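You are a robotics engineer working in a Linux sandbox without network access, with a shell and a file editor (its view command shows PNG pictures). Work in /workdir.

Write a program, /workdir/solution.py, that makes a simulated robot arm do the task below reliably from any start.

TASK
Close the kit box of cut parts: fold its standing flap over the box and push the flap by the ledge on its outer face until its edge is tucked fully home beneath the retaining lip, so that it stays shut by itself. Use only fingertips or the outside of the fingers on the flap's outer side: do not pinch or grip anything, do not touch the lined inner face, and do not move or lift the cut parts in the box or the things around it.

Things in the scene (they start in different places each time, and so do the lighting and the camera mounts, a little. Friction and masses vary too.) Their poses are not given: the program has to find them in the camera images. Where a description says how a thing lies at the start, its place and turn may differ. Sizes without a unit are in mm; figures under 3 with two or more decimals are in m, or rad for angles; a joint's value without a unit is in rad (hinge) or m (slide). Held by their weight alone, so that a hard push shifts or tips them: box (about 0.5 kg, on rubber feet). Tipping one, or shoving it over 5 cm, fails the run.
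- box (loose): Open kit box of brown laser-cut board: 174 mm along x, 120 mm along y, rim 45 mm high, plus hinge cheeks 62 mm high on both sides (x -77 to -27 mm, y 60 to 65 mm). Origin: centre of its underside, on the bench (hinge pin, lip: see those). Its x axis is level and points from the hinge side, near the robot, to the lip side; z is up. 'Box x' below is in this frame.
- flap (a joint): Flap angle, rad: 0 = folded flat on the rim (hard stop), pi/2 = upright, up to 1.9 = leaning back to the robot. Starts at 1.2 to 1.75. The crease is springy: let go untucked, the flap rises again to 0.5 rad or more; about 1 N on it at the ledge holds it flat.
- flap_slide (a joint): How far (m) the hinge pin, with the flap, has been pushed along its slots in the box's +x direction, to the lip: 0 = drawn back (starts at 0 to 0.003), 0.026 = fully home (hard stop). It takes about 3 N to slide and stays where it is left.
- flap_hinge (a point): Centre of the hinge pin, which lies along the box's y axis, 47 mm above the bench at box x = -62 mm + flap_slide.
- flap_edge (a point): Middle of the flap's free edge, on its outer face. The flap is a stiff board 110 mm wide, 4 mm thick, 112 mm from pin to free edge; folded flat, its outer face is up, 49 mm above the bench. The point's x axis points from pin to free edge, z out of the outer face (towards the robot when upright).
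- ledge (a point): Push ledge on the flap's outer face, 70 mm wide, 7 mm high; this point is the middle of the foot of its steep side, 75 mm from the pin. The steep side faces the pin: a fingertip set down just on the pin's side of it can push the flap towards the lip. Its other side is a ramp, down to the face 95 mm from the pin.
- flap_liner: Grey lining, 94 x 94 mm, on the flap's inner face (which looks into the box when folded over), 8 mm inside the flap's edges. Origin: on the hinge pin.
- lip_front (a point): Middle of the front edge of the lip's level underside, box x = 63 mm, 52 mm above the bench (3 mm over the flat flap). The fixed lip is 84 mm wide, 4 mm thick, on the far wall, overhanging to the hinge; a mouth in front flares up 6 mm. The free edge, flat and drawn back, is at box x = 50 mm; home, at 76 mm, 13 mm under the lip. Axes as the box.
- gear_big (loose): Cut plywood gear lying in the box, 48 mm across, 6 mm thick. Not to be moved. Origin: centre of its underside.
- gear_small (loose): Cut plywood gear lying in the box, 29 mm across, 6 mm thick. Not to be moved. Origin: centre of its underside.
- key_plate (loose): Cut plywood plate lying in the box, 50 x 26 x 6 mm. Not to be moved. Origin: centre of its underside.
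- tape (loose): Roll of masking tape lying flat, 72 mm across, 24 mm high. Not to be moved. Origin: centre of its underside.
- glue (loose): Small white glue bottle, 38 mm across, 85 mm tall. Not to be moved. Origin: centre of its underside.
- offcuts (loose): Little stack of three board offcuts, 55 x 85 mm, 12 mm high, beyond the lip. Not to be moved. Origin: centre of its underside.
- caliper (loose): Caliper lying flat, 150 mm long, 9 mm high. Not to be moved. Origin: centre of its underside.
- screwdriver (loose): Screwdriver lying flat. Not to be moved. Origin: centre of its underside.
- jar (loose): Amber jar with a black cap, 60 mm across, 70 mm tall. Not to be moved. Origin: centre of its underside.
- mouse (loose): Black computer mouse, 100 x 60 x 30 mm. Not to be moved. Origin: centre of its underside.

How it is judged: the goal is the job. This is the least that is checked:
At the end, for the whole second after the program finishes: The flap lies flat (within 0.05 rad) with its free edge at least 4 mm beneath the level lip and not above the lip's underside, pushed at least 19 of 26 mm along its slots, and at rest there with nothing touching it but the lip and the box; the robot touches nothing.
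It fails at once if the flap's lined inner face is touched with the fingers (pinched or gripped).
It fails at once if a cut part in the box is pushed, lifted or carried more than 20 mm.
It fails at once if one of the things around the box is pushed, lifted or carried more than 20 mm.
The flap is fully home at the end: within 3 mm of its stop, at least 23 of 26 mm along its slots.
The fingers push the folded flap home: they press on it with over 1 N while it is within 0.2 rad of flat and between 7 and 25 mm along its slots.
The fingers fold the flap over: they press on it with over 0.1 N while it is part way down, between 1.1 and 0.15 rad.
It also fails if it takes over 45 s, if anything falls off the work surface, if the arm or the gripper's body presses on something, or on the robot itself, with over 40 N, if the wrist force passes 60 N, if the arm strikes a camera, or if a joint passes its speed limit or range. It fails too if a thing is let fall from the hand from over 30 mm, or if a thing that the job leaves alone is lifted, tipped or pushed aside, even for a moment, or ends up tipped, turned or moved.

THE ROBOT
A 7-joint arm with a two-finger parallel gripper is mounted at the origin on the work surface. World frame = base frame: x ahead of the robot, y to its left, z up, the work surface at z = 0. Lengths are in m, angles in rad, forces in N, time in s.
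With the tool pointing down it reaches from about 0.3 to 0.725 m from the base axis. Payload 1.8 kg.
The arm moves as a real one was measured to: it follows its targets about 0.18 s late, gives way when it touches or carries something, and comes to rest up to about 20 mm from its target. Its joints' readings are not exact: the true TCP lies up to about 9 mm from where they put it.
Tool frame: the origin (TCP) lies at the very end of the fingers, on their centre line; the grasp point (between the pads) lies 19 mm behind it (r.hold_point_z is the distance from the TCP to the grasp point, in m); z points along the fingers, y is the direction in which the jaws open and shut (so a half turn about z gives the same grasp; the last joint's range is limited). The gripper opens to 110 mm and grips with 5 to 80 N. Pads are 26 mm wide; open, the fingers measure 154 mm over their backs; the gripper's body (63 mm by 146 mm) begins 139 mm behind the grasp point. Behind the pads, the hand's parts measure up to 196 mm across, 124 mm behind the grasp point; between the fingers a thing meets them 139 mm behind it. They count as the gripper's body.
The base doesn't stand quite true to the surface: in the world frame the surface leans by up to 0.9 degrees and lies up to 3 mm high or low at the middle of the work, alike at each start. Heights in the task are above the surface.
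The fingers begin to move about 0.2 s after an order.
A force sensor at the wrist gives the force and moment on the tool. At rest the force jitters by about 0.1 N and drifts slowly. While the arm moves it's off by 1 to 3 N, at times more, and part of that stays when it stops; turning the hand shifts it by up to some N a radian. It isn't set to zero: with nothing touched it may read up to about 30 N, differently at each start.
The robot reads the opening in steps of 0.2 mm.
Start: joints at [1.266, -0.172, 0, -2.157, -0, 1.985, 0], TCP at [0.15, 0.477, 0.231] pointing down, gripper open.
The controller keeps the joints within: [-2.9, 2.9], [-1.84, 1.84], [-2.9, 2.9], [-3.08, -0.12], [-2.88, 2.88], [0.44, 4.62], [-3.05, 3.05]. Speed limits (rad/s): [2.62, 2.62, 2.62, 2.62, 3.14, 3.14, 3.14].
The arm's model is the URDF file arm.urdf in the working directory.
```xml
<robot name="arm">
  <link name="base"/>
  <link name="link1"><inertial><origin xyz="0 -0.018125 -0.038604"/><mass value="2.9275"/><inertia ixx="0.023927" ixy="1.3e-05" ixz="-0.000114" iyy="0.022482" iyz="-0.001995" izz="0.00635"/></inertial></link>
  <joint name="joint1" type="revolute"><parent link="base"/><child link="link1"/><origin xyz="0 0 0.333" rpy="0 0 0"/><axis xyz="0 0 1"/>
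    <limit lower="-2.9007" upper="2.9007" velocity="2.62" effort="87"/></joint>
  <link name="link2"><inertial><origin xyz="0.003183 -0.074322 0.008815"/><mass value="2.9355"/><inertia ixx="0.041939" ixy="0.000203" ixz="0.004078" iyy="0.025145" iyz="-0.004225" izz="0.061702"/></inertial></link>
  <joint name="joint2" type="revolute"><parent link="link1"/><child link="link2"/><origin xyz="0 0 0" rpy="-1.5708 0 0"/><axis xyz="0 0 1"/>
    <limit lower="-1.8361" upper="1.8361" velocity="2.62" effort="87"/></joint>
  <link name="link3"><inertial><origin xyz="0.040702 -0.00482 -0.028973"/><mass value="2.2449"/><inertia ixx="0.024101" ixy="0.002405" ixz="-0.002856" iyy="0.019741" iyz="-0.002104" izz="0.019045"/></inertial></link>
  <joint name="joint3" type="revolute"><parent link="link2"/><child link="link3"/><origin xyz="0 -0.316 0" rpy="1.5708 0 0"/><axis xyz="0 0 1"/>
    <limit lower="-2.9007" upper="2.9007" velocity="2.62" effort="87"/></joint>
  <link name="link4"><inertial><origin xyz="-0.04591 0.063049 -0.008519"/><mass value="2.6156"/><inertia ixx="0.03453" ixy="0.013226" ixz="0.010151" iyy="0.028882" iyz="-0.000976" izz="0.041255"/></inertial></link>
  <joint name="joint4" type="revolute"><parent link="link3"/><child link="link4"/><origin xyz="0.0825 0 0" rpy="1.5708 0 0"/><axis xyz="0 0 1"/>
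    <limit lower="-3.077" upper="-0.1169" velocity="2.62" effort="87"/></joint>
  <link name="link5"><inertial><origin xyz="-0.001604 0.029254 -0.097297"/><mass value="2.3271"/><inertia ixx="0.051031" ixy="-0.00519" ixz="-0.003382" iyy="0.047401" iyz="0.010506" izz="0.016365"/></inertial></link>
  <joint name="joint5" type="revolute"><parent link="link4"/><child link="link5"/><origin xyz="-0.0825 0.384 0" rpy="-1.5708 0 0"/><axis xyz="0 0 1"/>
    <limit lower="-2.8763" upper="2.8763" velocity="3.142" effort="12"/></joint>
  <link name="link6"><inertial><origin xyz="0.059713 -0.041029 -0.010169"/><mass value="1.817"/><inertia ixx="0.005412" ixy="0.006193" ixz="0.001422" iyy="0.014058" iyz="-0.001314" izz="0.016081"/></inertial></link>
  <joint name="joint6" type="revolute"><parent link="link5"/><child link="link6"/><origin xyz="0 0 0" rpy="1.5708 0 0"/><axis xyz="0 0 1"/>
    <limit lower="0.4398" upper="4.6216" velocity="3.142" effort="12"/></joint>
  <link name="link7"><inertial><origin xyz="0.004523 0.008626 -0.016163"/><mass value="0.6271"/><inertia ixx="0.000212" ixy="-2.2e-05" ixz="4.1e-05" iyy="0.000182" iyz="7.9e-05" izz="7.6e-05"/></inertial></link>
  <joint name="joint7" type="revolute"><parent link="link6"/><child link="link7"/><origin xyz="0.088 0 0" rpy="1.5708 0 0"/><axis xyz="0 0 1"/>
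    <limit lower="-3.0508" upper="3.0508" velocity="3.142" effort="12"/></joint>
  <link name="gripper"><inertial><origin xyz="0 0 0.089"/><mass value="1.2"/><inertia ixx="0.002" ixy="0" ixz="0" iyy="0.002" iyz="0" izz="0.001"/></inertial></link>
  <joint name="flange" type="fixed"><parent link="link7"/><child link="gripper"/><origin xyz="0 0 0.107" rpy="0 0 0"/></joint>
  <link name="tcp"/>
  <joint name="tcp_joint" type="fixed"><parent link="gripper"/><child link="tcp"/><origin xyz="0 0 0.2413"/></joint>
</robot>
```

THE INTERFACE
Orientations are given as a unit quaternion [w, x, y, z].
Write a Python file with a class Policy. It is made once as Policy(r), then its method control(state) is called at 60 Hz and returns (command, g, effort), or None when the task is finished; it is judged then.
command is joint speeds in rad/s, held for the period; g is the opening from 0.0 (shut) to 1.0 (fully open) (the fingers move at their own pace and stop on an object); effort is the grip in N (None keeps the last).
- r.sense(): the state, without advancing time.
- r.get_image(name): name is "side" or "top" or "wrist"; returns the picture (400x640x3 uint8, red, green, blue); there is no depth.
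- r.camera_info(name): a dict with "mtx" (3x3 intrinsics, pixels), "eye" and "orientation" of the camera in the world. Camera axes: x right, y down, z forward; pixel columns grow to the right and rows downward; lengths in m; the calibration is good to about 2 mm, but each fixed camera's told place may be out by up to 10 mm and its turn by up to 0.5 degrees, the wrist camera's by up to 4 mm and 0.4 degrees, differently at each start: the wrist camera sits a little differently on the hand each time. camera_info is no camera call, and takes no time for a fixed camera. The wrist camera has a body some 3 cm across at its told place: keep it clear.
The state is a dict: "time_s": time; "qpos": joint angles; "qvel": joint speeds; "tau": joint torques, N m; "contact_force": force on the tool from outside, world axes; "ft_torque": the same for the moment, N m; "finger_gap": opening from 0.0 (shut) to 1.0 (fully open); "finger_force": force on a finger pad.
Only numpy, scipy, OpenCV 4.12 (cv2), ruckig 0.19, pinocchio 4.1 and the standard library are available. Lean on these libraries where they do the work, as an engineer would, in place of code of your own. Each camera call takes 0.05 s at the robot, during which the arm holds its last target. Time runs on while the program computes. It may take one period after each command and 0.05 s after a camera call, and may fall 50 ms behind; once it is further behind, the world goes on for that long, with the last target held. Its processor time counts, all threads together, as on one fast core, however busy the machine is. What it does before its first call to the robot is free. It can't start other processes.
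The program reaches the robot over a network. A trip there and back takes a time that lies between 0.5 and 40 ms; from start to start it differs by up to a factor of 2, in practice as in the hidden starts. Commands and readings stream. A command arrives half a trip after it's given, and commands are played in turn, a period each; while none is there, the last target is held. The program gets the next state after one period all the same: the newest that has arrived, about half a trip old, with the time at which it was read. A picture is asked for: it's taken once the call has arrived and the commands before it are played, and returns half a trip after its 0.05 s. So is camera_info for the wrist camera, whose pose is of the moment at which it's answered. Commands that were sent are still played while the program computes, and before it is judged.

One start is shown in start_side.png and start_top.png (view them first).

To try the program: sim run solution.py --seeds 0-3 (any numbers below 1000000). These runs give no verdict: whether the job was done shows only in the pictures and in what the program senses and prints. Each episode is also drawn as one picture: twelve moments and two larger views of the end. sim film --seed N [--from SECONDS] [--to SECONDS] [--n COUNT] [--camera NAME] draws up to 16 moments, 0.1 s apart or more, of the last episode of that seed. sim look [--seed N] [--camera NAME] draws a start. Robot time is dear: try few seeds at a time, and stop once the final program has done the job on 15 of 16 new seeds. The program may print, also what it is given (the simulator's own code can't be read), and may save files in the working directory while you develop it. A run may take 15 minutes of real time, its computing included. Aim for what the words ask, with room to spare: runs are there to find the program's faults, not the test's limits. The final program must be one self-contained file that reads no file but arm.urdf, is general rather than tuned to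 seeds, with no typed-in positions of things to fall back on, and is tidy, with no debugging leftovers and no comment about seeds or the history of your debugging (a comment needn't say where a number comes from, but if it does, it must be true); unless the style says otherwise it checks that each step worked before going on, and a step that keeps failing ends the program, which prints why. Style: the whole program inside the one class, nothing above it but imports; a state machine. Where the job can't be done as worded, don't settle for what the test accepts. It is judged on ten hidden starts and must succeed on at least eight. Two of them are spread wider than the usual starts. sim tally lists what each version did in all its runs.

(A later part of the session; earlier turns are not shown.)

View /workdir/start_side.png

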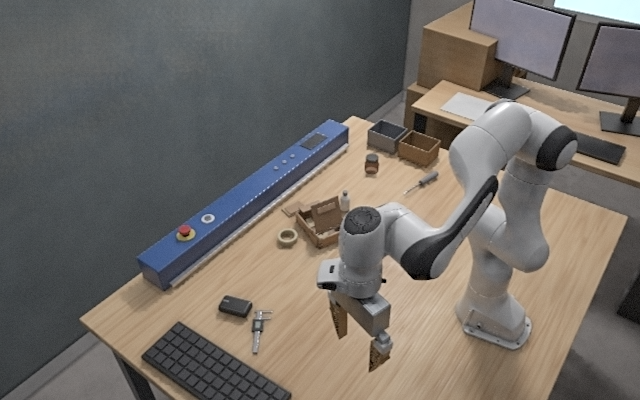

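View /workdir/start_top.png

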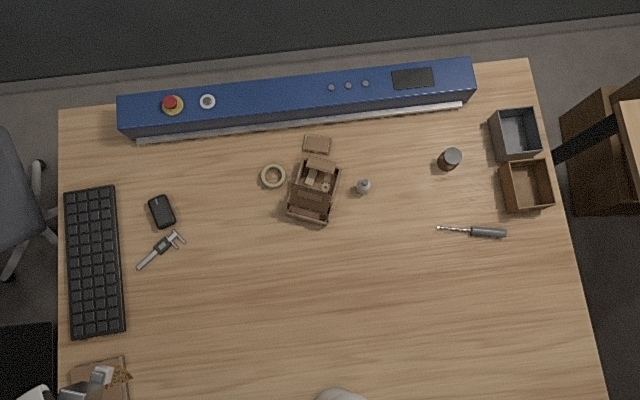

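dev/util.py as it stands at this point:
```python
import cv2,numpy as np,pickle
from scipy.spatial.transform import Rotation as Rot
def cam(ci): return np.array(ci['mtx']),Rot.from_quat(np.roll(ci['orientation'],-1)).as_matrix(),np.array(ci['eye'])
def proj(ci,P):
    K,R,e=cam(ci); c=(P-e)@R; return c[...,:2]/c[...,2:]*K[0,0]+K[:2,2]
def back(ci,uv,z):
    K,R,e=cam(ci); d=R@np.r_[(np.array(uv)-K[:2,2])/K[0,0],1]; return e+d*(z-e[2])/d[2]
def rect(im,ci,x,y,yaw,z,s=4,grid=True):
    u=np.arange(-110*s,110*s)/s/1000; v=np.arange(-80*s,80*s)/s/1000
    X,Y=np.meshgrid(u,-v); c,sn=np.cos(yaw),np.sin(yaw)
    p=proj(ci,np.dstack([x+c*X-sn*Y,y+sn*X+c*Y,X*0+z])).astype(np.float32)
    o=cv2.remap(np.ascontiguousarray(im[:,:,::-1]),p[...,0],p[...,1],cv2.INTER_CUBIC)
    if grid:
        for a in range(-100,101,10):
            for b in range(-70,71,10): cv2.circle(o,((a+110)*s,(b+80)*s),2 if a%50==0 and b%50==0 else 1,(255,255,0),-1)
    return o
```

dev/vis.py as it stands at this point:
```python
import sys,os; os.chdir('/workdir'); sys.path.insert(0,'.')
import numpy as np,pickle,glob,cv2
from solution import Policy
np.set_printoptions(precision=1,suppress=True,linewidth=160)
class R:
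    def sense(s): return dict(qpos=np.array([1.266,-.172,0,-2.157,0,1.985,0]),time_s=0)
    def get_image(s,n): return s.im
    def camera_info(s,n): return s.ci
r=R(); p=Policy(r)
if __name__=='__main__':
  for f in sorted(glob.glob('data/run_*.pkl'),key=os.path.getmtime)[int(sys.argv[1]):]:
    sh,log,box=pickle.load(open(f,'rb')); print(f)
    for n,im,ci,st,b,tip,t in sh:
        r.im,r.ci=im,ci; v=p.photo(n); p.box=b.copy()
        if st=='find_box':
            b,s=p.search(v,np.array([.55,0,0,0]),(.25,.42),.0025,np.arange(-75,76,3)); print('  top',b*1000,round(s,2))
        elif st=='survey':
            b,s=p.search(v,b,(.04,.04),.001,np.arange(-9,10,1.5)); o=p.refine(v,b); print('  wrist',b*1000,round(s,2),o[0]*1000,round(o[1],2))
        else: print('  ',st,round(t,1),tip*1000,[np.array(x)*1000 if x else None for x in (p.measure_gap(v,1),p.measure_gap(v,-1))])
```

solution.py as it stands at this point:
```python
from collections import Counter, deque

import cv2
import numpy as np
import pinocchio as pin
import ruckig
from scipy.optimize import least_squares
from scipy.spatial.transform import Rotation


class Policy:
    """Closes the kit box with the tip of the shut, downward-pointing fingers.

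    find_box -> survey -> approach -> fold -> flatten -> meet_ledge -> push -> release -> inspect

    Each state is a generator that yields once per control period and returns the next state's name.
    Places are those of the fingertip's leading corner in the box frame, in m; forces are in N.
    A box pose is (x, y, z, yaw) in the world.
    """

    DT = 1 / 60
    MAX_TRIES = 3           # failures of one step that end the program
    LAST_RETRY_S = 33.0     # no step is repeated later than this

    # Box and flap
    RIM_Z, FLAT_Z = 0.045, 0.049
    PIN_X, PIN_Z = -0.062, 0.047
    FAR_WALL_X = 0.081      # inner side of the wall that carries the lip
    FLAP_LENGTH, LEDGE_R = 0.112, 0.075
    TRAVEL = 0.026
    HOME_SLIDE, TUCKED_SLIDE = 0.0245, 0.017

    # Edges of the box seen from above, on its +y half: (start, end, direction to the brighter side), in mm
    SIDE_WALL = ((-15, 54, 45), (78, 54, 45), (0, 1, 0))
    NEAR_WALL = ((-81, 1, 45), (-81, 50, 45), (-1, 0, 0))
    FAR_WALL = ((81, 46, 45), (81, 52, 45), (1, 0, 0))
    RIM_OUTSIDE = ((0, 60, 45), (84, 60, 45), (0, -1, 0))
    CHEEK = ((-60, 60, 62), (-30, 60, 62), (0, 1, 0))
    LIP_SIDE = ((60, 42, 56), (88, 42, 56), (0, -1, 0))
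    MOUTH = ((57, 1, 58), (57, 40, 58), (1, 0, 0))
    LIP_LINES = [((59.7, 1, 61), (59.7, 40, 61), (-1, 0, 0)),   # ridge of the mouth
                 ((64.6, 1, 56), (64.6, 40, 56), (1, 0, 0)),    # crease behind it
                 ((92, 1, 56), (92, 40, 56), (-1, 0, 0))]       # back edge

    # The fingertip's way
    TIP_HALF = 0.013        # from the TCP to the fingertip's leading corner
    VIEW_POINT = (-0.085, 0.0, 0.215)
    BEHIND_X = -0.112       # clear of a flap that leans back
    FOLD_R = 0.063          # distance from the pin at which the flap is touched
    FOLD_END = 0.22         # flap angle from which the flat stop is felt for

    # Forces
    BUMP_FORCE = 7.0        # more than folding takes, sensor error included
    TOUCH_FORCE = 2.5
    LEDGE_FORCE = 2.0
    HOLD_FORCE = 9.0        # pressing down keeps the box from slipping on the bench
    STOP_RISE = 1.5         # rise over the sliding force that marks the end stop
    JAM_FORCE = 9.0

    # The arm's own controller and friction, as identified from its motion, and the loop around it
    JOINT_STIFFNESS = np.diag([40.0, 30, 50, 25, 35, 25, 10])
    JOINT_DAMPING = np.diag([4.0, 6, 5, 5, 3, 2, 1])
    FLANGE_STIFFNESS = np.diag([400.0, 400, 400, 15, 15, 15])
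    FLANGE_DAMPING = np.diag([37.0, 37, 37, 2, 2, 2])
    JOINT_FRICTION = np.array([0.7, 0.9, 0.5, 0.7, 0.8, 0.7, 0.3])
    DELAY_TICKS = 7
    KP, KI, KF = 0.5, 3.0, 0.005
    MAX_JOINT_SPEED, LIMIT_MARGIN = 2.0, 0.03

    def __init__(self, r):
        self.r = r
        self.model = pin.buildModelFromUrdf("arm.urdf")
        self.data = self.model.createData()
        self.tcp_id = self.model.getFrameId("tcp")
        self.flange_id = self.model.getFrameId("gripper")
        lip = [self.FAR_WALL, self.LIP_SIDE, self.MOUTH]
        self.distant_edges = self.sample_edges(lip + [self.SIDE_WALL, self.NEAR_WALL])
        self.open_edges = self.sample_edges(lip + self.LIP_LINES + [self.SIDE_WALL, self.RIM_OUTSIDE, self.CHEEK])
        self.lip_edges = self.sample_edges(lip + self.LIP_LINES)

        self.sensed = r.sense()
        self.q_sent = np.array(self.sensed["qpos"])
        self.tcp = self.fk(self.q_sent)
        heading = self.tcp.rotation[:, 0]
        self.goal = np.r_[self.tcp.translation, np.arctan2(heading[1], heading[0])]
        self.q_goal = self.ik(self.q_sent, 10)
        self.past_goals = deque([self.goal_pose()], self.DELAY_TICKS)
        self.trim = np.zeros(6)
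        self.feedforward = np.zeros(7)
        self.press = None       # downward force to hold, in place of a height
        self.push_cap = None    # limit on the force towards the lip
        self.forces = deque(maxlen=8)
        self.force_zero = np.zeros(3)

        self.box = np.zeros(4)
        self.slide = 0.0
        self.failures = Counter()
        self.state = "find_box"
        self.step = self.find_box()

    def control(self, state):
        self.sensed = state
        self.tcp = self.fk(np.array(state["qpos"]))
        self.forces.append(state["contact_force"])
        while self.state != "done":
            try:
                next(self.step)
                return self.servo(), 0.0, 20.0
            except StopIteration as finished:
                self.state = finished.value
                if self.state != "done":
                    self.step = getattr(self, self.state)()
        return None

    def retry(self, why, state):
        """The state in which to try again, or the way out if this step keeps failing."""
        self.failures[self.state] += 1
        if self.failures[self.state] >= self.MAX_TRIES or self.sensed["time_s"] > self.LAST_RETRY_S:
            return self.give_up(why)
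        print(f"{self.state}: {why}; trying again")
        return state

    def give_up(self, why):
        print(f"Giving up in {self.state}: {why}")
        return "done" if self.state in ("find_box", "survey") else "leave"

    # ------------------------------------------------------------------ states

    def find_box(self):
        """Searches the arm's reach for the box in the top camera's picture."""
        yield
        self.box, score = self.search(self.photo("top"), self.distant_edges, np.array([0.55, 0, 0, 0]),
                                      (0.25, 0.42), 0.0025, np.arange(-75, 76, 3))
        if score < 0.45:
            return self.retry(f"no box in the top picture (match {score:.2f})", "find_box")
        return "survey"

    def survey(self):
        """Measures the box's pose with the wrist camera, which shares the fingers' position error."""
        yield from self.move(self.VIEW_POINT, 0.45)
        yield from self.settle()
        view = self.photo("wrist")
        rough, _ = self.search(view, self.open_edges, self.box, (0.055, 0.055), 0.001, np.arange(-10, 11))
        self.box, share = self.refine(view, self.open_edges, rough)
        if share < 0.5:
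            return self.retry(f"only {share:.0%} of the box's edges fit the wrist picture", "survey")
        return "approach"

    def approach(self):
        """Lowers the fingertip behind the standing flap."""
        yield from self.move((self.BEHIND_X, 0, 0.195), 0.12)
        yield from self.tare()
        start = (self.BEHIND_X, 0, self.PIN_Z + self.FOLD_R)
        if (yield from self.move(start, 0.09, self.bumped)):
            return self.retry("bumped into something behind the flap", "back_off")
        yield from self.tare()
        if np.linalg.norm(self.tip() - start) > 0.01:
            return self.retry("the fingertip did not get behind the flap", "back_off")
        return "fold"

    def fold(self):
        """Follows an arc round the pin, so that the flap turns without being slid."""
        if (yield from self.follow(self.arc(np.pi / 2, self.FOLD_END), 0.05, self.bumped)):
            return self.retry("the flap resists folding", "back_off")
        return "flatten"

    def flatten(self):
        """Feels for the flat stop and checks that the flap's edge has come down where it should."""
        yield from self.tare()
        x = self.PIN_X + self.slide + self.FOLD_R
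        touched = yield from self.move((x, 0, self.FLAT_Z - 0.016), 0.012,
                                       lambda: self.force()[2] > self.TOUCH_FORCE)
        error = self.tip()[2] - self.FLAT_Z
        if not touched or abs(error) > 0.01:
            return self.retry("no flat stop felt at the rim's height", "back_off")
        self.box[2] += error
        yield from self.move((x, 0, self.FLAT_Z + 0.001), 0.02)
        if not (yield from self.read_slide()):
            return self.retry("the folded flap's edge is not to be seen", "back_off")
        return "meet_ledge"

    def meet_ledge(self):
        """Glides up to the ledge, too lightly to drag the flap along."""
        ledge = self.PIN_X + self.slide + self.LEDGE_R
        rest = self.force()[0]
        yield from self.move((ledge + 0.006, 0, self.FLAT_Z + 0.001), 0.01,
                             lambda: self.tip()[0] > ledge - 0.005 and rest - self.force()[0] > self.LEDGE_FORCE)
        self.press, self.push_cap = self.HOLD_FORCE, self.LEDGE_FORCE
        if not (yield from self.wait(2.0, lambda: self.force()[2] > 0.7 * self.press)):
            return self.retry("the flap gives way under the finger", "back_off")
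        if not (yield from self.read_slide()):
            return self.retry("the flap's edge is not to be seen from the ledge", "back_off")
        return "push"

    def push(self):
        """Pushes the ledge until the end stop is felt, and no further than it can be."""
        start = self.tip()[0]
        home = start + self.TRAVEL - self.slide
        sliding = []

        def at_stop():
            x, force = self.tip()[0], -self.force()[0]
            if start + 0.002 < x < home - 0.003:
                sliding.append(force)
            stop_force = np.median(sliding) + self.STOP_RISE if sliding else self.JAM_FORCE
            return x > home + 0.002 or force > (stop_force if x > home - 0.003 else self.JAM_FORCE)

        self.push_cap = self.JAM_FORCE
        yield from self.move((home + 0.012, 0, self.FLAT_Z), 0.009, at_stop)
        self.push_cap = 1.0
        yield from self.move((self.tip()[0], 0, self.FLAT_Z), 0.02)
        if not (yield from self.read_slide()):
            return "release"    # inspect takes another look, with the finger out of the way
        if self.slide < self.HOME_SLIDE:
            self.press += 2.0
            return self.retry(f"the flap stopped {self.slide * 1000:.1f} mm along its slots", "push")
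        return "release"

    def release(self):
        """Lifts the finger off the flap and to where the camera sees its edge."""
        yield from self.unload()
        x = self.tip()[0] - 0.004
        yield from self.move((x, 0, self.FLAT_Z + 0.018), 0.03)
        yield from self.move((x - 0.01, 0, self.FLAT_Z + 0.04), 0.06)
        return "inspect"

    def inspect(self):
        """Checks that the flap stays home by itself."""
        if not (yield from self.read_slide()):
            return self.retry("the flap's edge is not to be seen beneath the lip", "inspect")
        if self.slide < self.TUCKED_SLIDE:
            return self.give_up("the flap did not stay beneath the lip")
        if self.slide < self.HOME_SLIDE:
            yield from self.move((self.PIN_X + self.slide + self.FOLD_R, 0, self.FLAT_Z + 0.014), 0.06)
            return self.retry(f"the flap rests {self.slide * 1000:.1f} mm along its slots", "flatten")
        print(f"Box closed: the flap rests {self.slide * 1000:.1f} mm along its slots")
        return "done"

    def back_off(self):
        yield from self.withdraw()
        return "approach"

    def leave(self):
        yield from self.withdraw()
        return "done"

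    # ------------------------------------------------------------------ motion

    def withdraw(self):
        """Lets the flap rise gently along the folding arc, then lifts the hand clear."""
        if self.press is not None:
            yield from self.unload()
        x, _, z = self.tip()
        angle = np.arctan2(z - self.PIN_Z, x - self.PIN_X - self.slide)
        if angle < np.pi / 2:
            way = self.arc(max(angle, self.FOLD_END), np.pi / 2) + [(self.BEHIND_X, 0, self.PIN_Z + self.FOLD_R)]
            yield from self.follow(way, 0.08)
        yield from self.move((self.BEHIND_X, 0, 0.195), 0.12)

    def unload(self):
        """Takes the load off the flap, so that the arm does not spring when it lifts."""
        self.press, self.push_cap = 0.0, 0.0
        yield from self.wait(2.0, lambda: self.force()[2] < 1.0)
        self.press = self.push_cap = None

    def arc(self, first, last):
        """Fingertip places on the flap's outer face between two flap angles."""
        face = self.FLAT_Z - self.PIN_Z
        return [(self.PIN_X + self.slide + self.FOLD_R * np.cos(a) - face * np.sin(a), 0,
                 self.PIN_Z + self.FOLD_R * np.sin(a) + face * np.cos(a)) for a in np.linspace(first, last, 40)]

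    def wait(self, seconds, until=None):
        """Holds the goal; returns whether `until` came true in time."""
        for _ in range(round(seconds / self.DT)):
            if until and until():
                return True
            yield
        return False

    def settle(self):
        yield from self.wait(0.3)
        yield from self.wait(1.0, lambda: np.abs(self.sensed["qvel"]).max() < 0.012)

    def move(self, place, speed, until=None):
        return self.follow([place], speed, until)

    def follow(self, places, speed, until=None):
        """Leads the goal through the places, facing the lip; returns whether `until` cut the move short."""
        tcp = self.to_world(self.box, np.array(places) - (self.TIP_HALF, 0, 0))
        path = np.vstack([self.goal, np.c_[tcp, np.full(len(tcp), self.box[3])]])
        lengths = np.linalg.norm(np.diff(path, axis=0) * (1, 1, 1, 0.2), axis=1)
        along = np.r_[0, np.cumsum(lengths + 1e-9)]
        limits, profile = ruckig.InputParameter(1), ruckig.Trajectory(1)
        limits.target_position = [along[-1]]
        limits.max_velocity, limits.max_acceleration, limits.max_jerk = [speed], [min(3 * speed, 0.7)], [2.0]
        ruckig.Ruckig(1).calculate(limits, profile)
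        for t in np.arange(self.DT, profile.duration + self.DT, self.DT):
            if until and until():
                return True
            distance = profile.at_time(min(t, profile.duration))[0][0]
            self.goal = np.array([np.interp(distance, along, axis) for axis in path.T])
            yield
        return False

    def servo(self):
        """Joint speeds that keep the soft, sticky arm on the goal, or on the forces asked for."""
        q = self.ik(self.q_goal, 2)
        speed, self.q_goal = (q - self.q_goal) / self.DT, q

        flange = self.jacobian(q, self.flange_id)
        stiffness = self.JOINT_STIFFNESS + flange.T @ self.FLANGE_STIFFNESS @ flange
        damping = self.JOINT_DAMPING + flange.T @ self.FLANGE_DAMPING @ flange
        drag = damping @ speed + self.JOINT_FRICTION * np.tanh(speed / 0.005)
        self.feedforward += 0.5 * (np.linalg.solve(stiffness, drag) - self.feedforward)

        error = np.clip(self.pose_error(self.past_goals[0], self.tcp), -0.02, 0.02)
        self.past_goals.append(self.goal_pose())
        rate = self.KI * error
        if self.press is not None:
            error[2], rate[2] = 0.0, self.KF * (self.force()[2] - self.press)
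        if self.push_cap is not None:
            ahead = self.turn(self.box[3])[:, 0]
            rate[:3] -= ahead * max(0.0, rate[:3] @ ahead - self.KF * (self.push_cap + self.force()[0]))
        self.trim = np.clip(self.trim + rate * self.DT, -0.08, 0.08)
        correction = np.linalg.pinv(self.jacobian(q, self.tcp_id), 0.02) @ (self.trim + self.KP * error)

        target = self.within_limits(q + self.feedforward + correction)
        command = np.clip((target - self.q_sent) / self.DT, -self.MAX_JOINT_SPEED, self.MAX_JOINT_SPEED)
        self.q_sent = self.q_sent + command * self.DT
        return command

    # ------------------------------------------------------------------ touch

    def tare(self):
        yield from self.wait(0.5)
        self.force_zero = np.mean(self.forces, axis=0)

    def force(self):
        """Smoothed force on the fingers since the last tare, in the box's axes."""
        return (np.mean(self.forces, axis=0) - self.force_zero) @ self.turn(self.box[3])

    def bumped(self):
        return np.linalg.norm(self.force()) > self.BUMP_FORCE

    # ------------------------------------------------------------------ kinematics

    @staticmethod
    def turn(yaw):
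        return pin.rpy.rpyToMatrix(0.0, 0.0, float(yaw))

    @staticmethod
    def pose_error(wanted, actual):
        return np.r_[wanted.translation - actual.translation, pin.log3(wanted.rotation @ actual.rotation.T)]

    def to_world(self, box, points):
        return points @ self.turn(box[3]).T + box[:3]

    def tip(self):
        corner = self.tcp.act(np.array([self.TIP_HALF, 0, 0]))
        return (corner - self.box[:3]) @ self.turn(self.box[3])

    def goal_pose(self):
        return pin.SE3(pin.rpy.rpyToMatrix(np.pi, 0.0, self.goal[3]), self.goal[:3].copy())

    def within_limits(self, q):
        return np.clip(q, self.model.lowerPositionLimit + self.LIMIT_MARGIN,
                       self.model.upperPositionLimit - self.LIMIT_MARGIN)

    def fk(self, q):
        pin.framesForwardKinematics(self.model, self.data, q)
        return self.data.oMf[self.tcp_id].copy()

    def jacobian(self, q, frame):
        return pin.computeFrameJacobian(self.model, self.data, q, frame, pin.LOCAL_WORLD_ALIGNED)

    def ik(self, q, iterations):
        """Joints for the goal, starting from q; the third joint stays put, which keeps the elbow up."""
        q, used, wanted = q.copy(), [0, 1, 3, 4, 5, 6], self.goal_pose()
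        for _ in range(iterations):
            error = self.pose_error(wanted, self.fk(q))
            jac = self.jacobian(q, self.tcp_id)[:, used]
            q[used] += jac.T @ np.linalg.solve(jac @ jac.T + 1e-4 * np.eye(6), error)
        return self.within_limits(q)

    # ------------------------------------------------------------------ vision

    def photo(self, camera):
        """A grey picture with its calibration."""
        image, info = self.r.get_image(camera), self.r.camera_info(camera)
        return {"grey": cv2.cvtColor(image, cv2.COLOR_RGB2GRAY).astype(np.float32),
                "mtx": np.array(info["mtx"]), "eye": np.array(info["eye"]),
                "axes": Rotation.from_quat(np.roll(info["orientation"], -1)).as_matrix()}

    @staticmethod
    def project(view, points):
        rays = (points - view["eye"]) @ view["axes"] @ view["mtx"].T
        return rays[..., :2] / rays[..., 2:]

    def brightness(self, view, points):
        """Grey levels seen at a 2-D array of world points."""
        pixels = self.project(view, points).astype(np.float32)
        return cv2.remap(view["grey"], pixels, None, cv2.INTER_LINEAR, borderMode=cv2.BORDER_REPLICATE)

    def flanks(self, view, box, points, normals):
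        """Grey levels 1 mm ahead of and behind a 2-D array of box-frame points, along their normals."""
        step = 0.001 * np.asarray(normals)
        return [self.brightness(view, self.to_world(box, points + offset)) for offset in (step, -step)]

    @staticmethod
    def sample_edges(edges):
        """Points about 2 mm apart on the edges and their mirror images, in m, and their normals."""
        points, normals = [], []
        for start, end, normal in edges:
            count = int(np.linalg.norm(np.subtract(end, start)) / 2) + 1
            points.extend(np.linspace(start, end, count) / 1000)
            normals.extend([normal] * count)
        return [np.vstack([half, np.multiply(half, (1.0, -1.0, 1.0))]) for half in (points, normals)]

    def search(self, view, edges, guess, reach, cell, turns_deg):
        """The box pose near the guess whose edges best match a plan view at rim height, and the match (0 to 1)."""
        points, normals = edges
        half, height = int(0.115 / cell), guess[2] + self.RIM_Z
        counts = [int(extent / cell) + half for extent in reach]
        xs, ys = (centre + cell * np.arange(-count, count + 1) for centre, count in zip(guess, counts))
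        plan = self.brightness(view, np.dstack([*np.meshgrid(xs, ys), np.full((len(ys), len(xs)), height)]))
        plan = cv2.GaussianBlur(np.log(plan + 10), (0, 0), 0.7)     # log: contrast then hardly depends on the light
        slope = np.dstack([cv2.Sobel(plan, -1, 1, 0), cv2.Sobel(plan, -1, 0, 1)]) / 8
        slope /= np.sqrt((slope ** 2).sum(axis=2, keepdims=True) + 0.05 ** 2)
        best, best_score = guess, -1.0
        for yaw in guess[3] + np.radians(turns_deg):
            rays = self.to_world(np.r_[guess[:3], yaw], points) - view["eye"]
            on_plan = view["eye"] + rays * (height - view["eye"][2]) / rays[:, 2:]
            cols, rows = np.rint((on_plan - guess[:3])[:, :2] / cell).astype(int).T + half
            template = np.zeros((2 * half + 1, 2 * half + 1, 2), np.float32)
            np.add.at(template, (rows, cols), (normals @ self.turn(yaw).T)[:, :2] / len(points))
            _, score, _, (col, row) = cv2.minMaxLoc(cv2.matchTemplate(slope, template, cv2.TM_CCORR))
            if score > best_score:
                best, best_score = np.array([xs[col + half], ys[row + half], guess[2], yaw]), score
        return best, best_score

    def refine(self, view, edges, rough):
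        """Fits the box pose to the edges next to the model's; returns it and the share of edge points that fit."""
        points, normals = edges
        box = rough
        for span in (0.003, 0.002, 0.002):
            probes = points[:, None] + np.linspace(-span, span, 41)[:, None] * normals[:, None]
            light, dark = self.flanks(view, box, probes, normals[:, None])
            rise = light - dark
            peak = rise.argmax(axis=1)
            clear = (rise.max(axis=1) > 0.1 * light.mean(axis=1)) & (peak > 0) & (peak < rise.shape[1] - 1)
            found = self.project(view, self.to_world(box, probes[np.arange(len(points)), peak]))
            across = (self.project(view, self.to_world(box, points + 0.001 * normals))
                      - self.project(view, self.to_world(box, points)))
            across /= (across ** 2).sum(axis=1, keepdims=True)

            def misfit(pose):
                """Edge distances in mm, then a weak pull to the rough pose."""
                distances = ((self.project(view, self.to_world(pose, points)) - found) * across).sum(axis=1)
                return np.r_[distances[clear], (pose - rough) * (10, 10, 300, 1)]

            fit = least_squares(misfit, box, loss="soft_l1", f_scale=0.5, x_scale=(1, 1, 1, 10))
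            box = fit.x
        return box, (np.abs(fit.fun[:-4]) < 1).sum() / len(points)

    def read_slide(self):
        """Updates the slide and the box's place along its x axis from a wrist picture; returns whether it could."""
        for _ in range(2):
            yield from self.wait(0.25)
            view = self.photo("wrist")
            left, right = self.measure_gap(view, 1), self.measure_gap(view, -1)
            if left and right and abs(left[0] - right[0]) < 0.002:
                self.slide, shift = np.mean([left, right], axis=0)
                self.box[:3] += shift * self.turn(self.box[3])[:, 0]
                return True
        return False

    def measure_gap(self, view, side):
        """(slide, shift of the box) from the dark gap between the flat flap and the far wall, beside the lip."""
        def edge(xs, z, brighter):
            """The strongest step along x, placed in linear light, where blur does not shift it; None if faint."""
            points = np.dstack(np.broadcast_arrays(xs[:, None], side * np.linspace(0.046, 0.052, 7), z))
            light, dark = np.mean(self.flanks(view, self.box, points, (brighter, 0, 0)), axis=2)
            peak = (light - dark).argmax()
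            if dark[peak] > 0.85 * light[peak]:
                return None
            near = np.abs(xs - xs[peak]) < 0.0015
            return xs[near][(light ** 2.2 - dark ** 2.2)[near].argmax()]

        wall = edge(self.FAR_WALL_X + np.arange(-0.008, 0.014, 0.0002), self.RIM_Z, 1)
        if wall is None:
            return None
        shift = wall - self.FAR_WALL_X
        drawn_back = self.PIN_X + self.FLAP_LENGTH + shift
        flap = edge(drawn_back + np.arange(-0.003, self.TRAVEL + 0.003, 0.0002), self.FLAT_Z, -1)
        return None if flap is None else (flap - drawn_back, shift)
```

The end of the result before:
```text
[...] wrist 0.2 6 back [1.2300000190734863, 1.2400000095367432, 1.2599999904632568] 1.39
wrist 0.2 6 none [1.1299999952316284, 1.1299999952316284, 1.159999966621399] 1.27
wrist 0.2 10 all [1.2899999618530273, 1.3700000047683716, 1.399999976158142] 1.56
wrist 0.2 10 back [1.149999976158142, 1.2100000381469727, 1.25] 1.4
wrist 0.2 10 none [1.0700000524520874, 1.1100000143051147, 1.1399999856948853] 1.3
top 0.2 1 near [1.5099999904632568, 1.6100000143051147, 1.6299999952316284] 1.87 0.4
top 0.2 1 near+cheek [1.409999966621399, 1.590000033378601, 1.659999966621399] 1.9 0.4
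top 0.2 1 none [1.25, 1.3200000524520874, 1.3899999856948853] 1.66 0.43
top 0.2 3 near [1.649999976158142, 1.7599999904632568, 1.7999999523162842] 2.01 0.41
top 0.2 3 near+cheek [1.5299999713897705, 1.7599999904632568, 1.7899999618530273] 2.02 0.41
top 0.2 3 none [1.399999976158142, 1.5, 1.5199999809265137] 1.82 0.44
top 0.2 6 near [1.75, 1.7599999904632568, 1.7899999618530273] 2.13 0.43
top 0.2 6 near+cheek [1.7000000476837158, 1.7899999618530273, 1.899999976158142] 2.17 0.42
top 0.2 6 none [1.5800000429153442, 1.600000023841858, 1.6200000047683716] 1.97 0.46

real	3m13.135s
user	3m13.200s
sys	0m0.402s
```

```bash
cd /workdir; python3 - <<'E'
s=open('solution.py').read()
def rep(a,b):
    global s
    assert s.count(a)==1,a
    s=s.replace(a,b)
rep('''        lip = [self.FAR_WALL, self.LIP_SIDE, self.MOUTH]
        self.distant_edges = self.sample_edges(lip + [self.SIDE_WALL, self.NEAR_WALL])
        self.open_edges = self.sample_edges(lip + self.LIP_LINES + [self.SIDE_WALL, self.RIM_OUTSIDE, self.CHEEK])
        self.lip_edges = self.sample_edges(lip + self.LIP_LINES)
''','''        common = [self.FAR_WALL] * self.FAR_WALL_WEIGHT + [self.SIDE_WALL, self.LIP_SIDE, self.MOUTH]
        self.top_edges = self.sample_edges(common + [self.NEAR_WALL])
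        self.wrist_edges = self.sample_edges(common + self.LIP_LINES + [self.RIM_OUTSIDE, self.CHEEK])
''')
s=s.replace("self.distant_edges","self.top_edges").replace("self.open_edges","self.wrist_edges")
rep('''# back edge
''','''# back edge
    FAR_WALL_WEIGHT = 8     # short, but its corners are dark wherever the light comes from
''')
rep("0.05 ** 2","(40 * cell) ** 2")
rep("score < 0.45","score < 0.4")
rep("share < 0.5","share < 0.45")
a=s.index("    def read_slide")
s=s[:a]+'''    def read_slide(self):
        """Measures the slide, and the box's place along its x axis, from the dark gaps that the flat flap
        leaves before the far wall on both sides of the lip; returns whether the gaps were seen."""
        yield from self.wait(0.25)
        view = self.photo("wrist")

        xs = self.FAR_WALL_X + np.arange(-0.008, 0.010, 0.0002)
        light, dark = self.beside_lip(view, xs, self.RIM_Z, 1)
        step = (1 - dark / light).min(axis=0)
        if step.max() < 0.2:
            return False
        first = np.argmax(step > 0.75 * step.max())     # the wall's outer edge may be a step too
        wall = self.pinpoint(xs, light, dark, xs[first] + 0.001)
        board = light[:, [np.abs(xs - wall - 0.001).argmin()]]
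        shift = wall - self.FAR_WALL_X

        drawn_back = self.PIN_X + self.FLAP_LENGTH + shift
        xs = drawn_back + np.arange(-0.003, self.TRAVEL + 0.003, 0.0002)
        light, dark = self.beside_lip(view, xs, self.FLAT_Z, -1)
        step = ((np.minimum(light, board) - dark) / board).min(axis=0)  # a shadow on the flap is no gap
        if step.max() < 0.12:
            return False
        self.slide = self.pinpoint(xs, light, dark, xs[step.argmax()]) - drawn_back
        self.box[:3] += shift * self.turn(self.box[3])[:, 0]
        return True

    def beside_lip(self, view, xs, z, brighter):
        """Grey levels on the light and on the dark side of an edge at each x, for the strips left and right."""
        strips = [np.dstack(np.broadcast_arrays(xs[:, None], side * np.linspace(0.047, 0.051, 7), z))
                  for side in (1, -1)]
        levels = np.array([self.flanks(view, self.box, strip, (brighter, 0, 0)) for strip in strips])
        return levels.mean(axis=3).swapaxes(0, 1) + 1

    @staticmethod
    def pinpoint(xs, light, dark, guess):
        """The steepest place near the guess, found in linear light, where blur does not shift an edge."""
        near = np.abs(xs - guess) < 0.002
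        return xs[near][(light ** 2.2 - dark ** 2.2)[:, near].argmax(axis=1)].mean()
'''
rep('''        if not (yield from self.read_slide()):
            return self.retry("the folded flap's edge is not to be seen", "back_off")
        return "meet_ledge"
''','''        yield from self.read_slide()    # if the picture is unclear, the next steps go by touch alone
        return "meet_ledge"
''')
rep('''        """Feels for the flat stop and checks that the flap's edge has come down where it should."""''','''        """Feels for the flat stop, then eases off so that the finger only just holds the flap down."""''')
rep('''            return self.retry("the flap's edge is not to be seen from the ledge", "back_off")
''','''            self.slide = self.tip()[0] - self.PIN_X - self.LEDGE_R
''')
open('solution.py','w').write(s)

s=open('dev/vis.py').read()
s=s[:s.index("if __name__")]+'''def rs():
    g=p.read_slide()
    try:
        while True: next(g)
    except StopIteration as e: return e.value
if __name__=='__main__':
  rng=np.random.default_rng(0)
  for f in sorted(glob.glob('data/run_*.pkl')+glob.glob('data/sur_*.pkl'),key=os.path.getmtime)[int(sys.argv[1]):]:
    sh,log,box=pickle.load(open(f,'rb')); line=f; bs=None
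    for n,im,ci,st,b,tip,t in sh:
        r.im,r.ci=im,ci; v=p.photo(n)
        if st=='find_box':
            b,s=p.search(v,p.top_edges,np.array([.55,0,0,0]),(.25,.42),.0025,np.arange(-75,76,3)); line+=f' top {s:.2f}'
        elif st=='survey':
            b1,s=p.search(v,p.wrist_edges,b,(.055,.055),.001,np.arange(-10,11)); o=p.refine(v,p.wrist_edges,b1); print(line,f'wrist {s:.2f} {o[1]:.2f}',o[0]*1000,'vs top',(o[0]-b)*1000); bs=o[0]
        elif st not in ('approach','fold','release'):
            if '2251544' in f: b=np.r_[bs[:2],b[2],bs[3]]
            p.box=b.copy(); ok=rs(); s=p.slide; sft=((p.box-b)[:3]@p.turn(b[3]))[0]; ss=[]
            for k in range(30):
                p.box=b+np.r_[p.turn(b[3])@(rng.uniform(-1,1,3)*(.003,.003,.003)),0]; ss.append(p.slide*1000 if rs() else np.nan)
            print(f'     {st:10s} {ok} slide {s*1000:.1f} shift {sft*1000:.1f} tip-ledge {(tip[0]-sft-s-.013)*1000:.1f} dz {(b[2]-bs[2])*1000:.1f} | perturbed {np.nanmin(ss):.1f}..{np.nanmax(ss):.1f} fails {np.isnan(ss).sum()}')
'''
open('dev/vis.py','w').write(s)
E
python3 dev/vis.py 0
```

```text
data/run_2248810.pkl top 0.77 wrist 0.83 0.81 [ 511.4  -81.3    5.6 -485.4] vs top [ -1.1  -6.3   5.6 -14.2]
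     flatten    True slide 3.9 shift -2.1 tip-ledge -12.1 dz -0.6 | perturbed 3.3..4.2 fails 0
     push       True slide 26.9 shift 5.0 tip-ledge 1.9 dz -0.6 | perturbed 26.5..27.0 fails 0
data/run_2251381.pkl top 0.67 wrist 0.59 0.58 [ 546.9 -166.3    4.1   79. ] vs top [ -0.6  -1.3   4.1 -25.7]
     flatten    True slide 2.8 shift 0.0 tip-ledge -15.4 dz -1.8 | perturbed 2.4..3.2 fails 3
     meet_ledge True slide 5.2 shift -0.4 tip-ledge 0.1 dz -1.8 | perturbed 4.9..24.9 fails 2
     push       True slide 26.7 shift -0.2 tip-ledge -0.1 dz -1.8 | perturbed 26.6..26.9 fails 4
     inspect    True slide 26.1 shift -0.1 tip-ledge -16.5 dz -1.8 | perturbed 25.9..26.3 fails 0
data/run_2251389.pkl top 0.74 wrist 0.76 0.81 [630.8 192.7   6.8 448.6] vs top [ 13.3 -17.3   6.8  29.7]
     flatten    True slide 2.1 shift -0.6 tip-ledge -13.8 dz -2.6 | perturbed 1.8..2.4 fails 5
     meet_ledge True slide 4.5 shift -0.2 tip-ledge 1.6 dz -2.6 | perturbed 3.9..4.8 fails 1
     push       True slide 26.3 shift -0.2 tip-ledge 1.7 dz -2.6 | perturbed 26.1..26.5 fails 0
     push       True slide 26.6 shift -0.2 tip-ledge 1.5 dz -2.6 | perturbed 26.3..26.8 fails 1
     inspect    True slide 26.2 shift 0.1 tip-ledge -15.6 dz -2.6 | perturbed 26.0..26.2 fails 0
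data/run_2251544.pkl top 0.70 wrist 0.72 0.77 [ 555.8   33.9    5.  -416.2] vs top [-4.2 -8.6  5.   2.7]
     flatten    True slide 1.5 shift -2.4 tip-ledge -11.8 dz -2.1 | perturbed 1.0..1.8 fails 0
     flatten    True slide 1.5 shift -2.5 tip-ledge -11.7 dz -2.1 | perturbed 0.9..2.1 fails 0
     flatten    True slide 1.6 shift -2.8 tip-ledge -11.1 dz -1.7 | perturbed 1.1..2.2 fails 2
     flatten    True slide 1.6 shift -2.8 tip-ledge -11.1 dz -1.7 | perturbed 1.0..2.1 fails 0
     flatten    True slide 1.5 shift -2.6 tip-ledge -11.0 dz -1.7 | perturbed 0.9..1.9 fails 0
     flatten    True slide 1.7 shift -2.7 tip-ledge -11.1 dz -1.7 | perturbed 1.1..1.9 fails 0
data/sur_225203349.pkl top 0.64 wrist 0.81 0.84 [ 592.   186.1    5.7 -221.2] vs top [ 12.   -3.9   5.7 -11.8]
data/sur_225203512.pkl top 0.77 wrist 0.86 0.86 [ 633.8   75.1    2.2 -418.8] vs top [16.3 -2.4  2.2  0. ]
data/sur_225203524.pkl top 0.75 wrist 0.70 0.77 [ 636.4   21.3    7.8 -125.9] vs top [ 8.9 -6.2  7.8 31.1]
data/sur_225203562.pkl top 0.64 wrist 0.74 0.58 [ 566.2  132.     5.5 -276.6] vs top [  1.2   2.    5.5 -67.2]
data/sur_225209948.pkl top 0.80 wrist 0.73 0.76 [561.5 133.1   6.1 284.7] vs top [  4.    0.6   6.1 -29.5]
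data/sur_225209995.pkl top 0.78 wrist 0.73 0.80 [ 559.1  -19.6    3.5 -350.3] vs top [ 9.1 -2.1  3.5 16.2]
data/sur_225210351.pkl top 0.71 wrist 0.77 0.82 [ 544.8   39.6    4.1 -472.8] vs top [17.3 -5.4  4.1 -1.5]
data/sur_225210367.pkl top 0.66 wrist 0.69 0.69 [ 560.3 -149.     5.5  275.4] vs top [ -4.7 -16.5   5.5  13.6]
data/sur_225216590.pkl top 0.72 wrist 0.78 0.78 [ 518.1   53.7    7.6 -323.7] vs top [ 8.1 -8.8  7.6 -9.5]
data/sur_225216727.pkl top 0.57 wrist 0.70 0.82 [ 562.6   99.3    8.1 -240.3] vs top [ -9.9 -10.7   8.1 -30.8]
data/sur_225217533.pkl top 0.65 wrist 0.74 0.74 [ 545.9 -150.3    3.4  358.9] vs top [ -4.1 -22.8   3.4  44.7]
data/sur_225217557.pkl top 0.55 wrist 0.76 0.74 [ 533.5   29.1    6.5 -457.2] vs top [-1.5 -0.9  6.5 14.1]
data/sur_225222985.pkl top 0.75 wrist 0.77 0.81 [ 596.7   38.2    6.9 -154.3] vs top [11.7  3.2  6.9  2.8]
data/sur_225223029.pkl top 0.65 wrist 0.70 0.78 [ 614.5  -20.1    8.7 -140.3] vs top [ 19.5 -17.6   8.7  16.7]
```

```bash
cd /workdir; cat > dev/h.py <<'E'
from vis import *
from util import rect
o=[]
for f,i in (('2251381',2),('2251381',3),('2251381',4),('2251389',2)):
    sh,log,box=pickle.load(open(f'data/run_{f}.pkl','rb')); n,im,ci,st,b,tip,t=sh[i]; r.im,r.ci=im,ci
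    for ax in range(3):
        ss=[]
        for d in range(-6,7):
            p.box=b+np.r_[p.turn(b[3])[:,ax]*d/1000,0]; ss.append(p.slide*1000 if rs() else np.nan)
        print(f,st,'xyz'[ax],np.array(ss))
    o.append(rect(im,ci,b[0],b[1],b[3],b[2]+.047,8)[100:-100,1200:1700])
cv2.imwrite('pics/m.png',np.hstack(o))
E
cd dev; python3 h.py
```

View /workdir/pics/m.png

```text
2251381 flatten x [2.8 2.8 2.8 2.8 2.8 2.8 2.8 2.8 2.8 2.8 2.8 2.8 2.8]
2251381 flatten y [nan nan nan nan 2.6 2.7 2.8 2.8 2.7 2.7 2.7 2.7 2.8]
2251381 flatten z [2.  2.2 2.2 2.5 2.6 2.8 2.8 2.9 2.9 3.1 3.3 3.4 3.5]
2251381 meet_ledge x [5.2 5.2 5.2 5.2 5.2 5.2 5.2 5.2 5.2 5.2 5.2 5.2 5.2]
2251381 meet_ledge y [ nan  nan  nan  nan  5.1  5.1  5.2  5.4  5.3 24.9 24.9 24.9  5.2]
2251381 meet_ledge z [4.6 4.8 4.8 5.  5.  5.1 5.2 5.2 5.3 5.4 5.5 5.5 5.6]
2251381 push x [26.7 26.7 26.7 26.7 26.7 26.7 26.7 26.7 26.7 26.7 26.7 26.7 26.7]
2251381 push y [ nan  nan  nan  nan 26.7 26.7 26.7 26.7 26.6 26.8 26.9 26.8 26.8]
2251381 push z [26.6 26.6 26.6 26.6 26.7 26.6 26.7 26.8 26.7 26.7 26.8 26.7 26.7]
2251389 flatten x [2.1 2.1 2.1 2.1 2.1 2.1 2.1 2.1 2.1 2.1 2.1 2.1 2.1]
2251389 flatten y [nan nan nan nan nan 2.1 2.1 2.1 2.1 2.1 1.8 1.8 1.8]
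2251389 flatten z [1.4 1.5 1.7 1.8 1.9 2.1 2.1 2.4 2.5 2.6 2.5 2.7 2.7]
```

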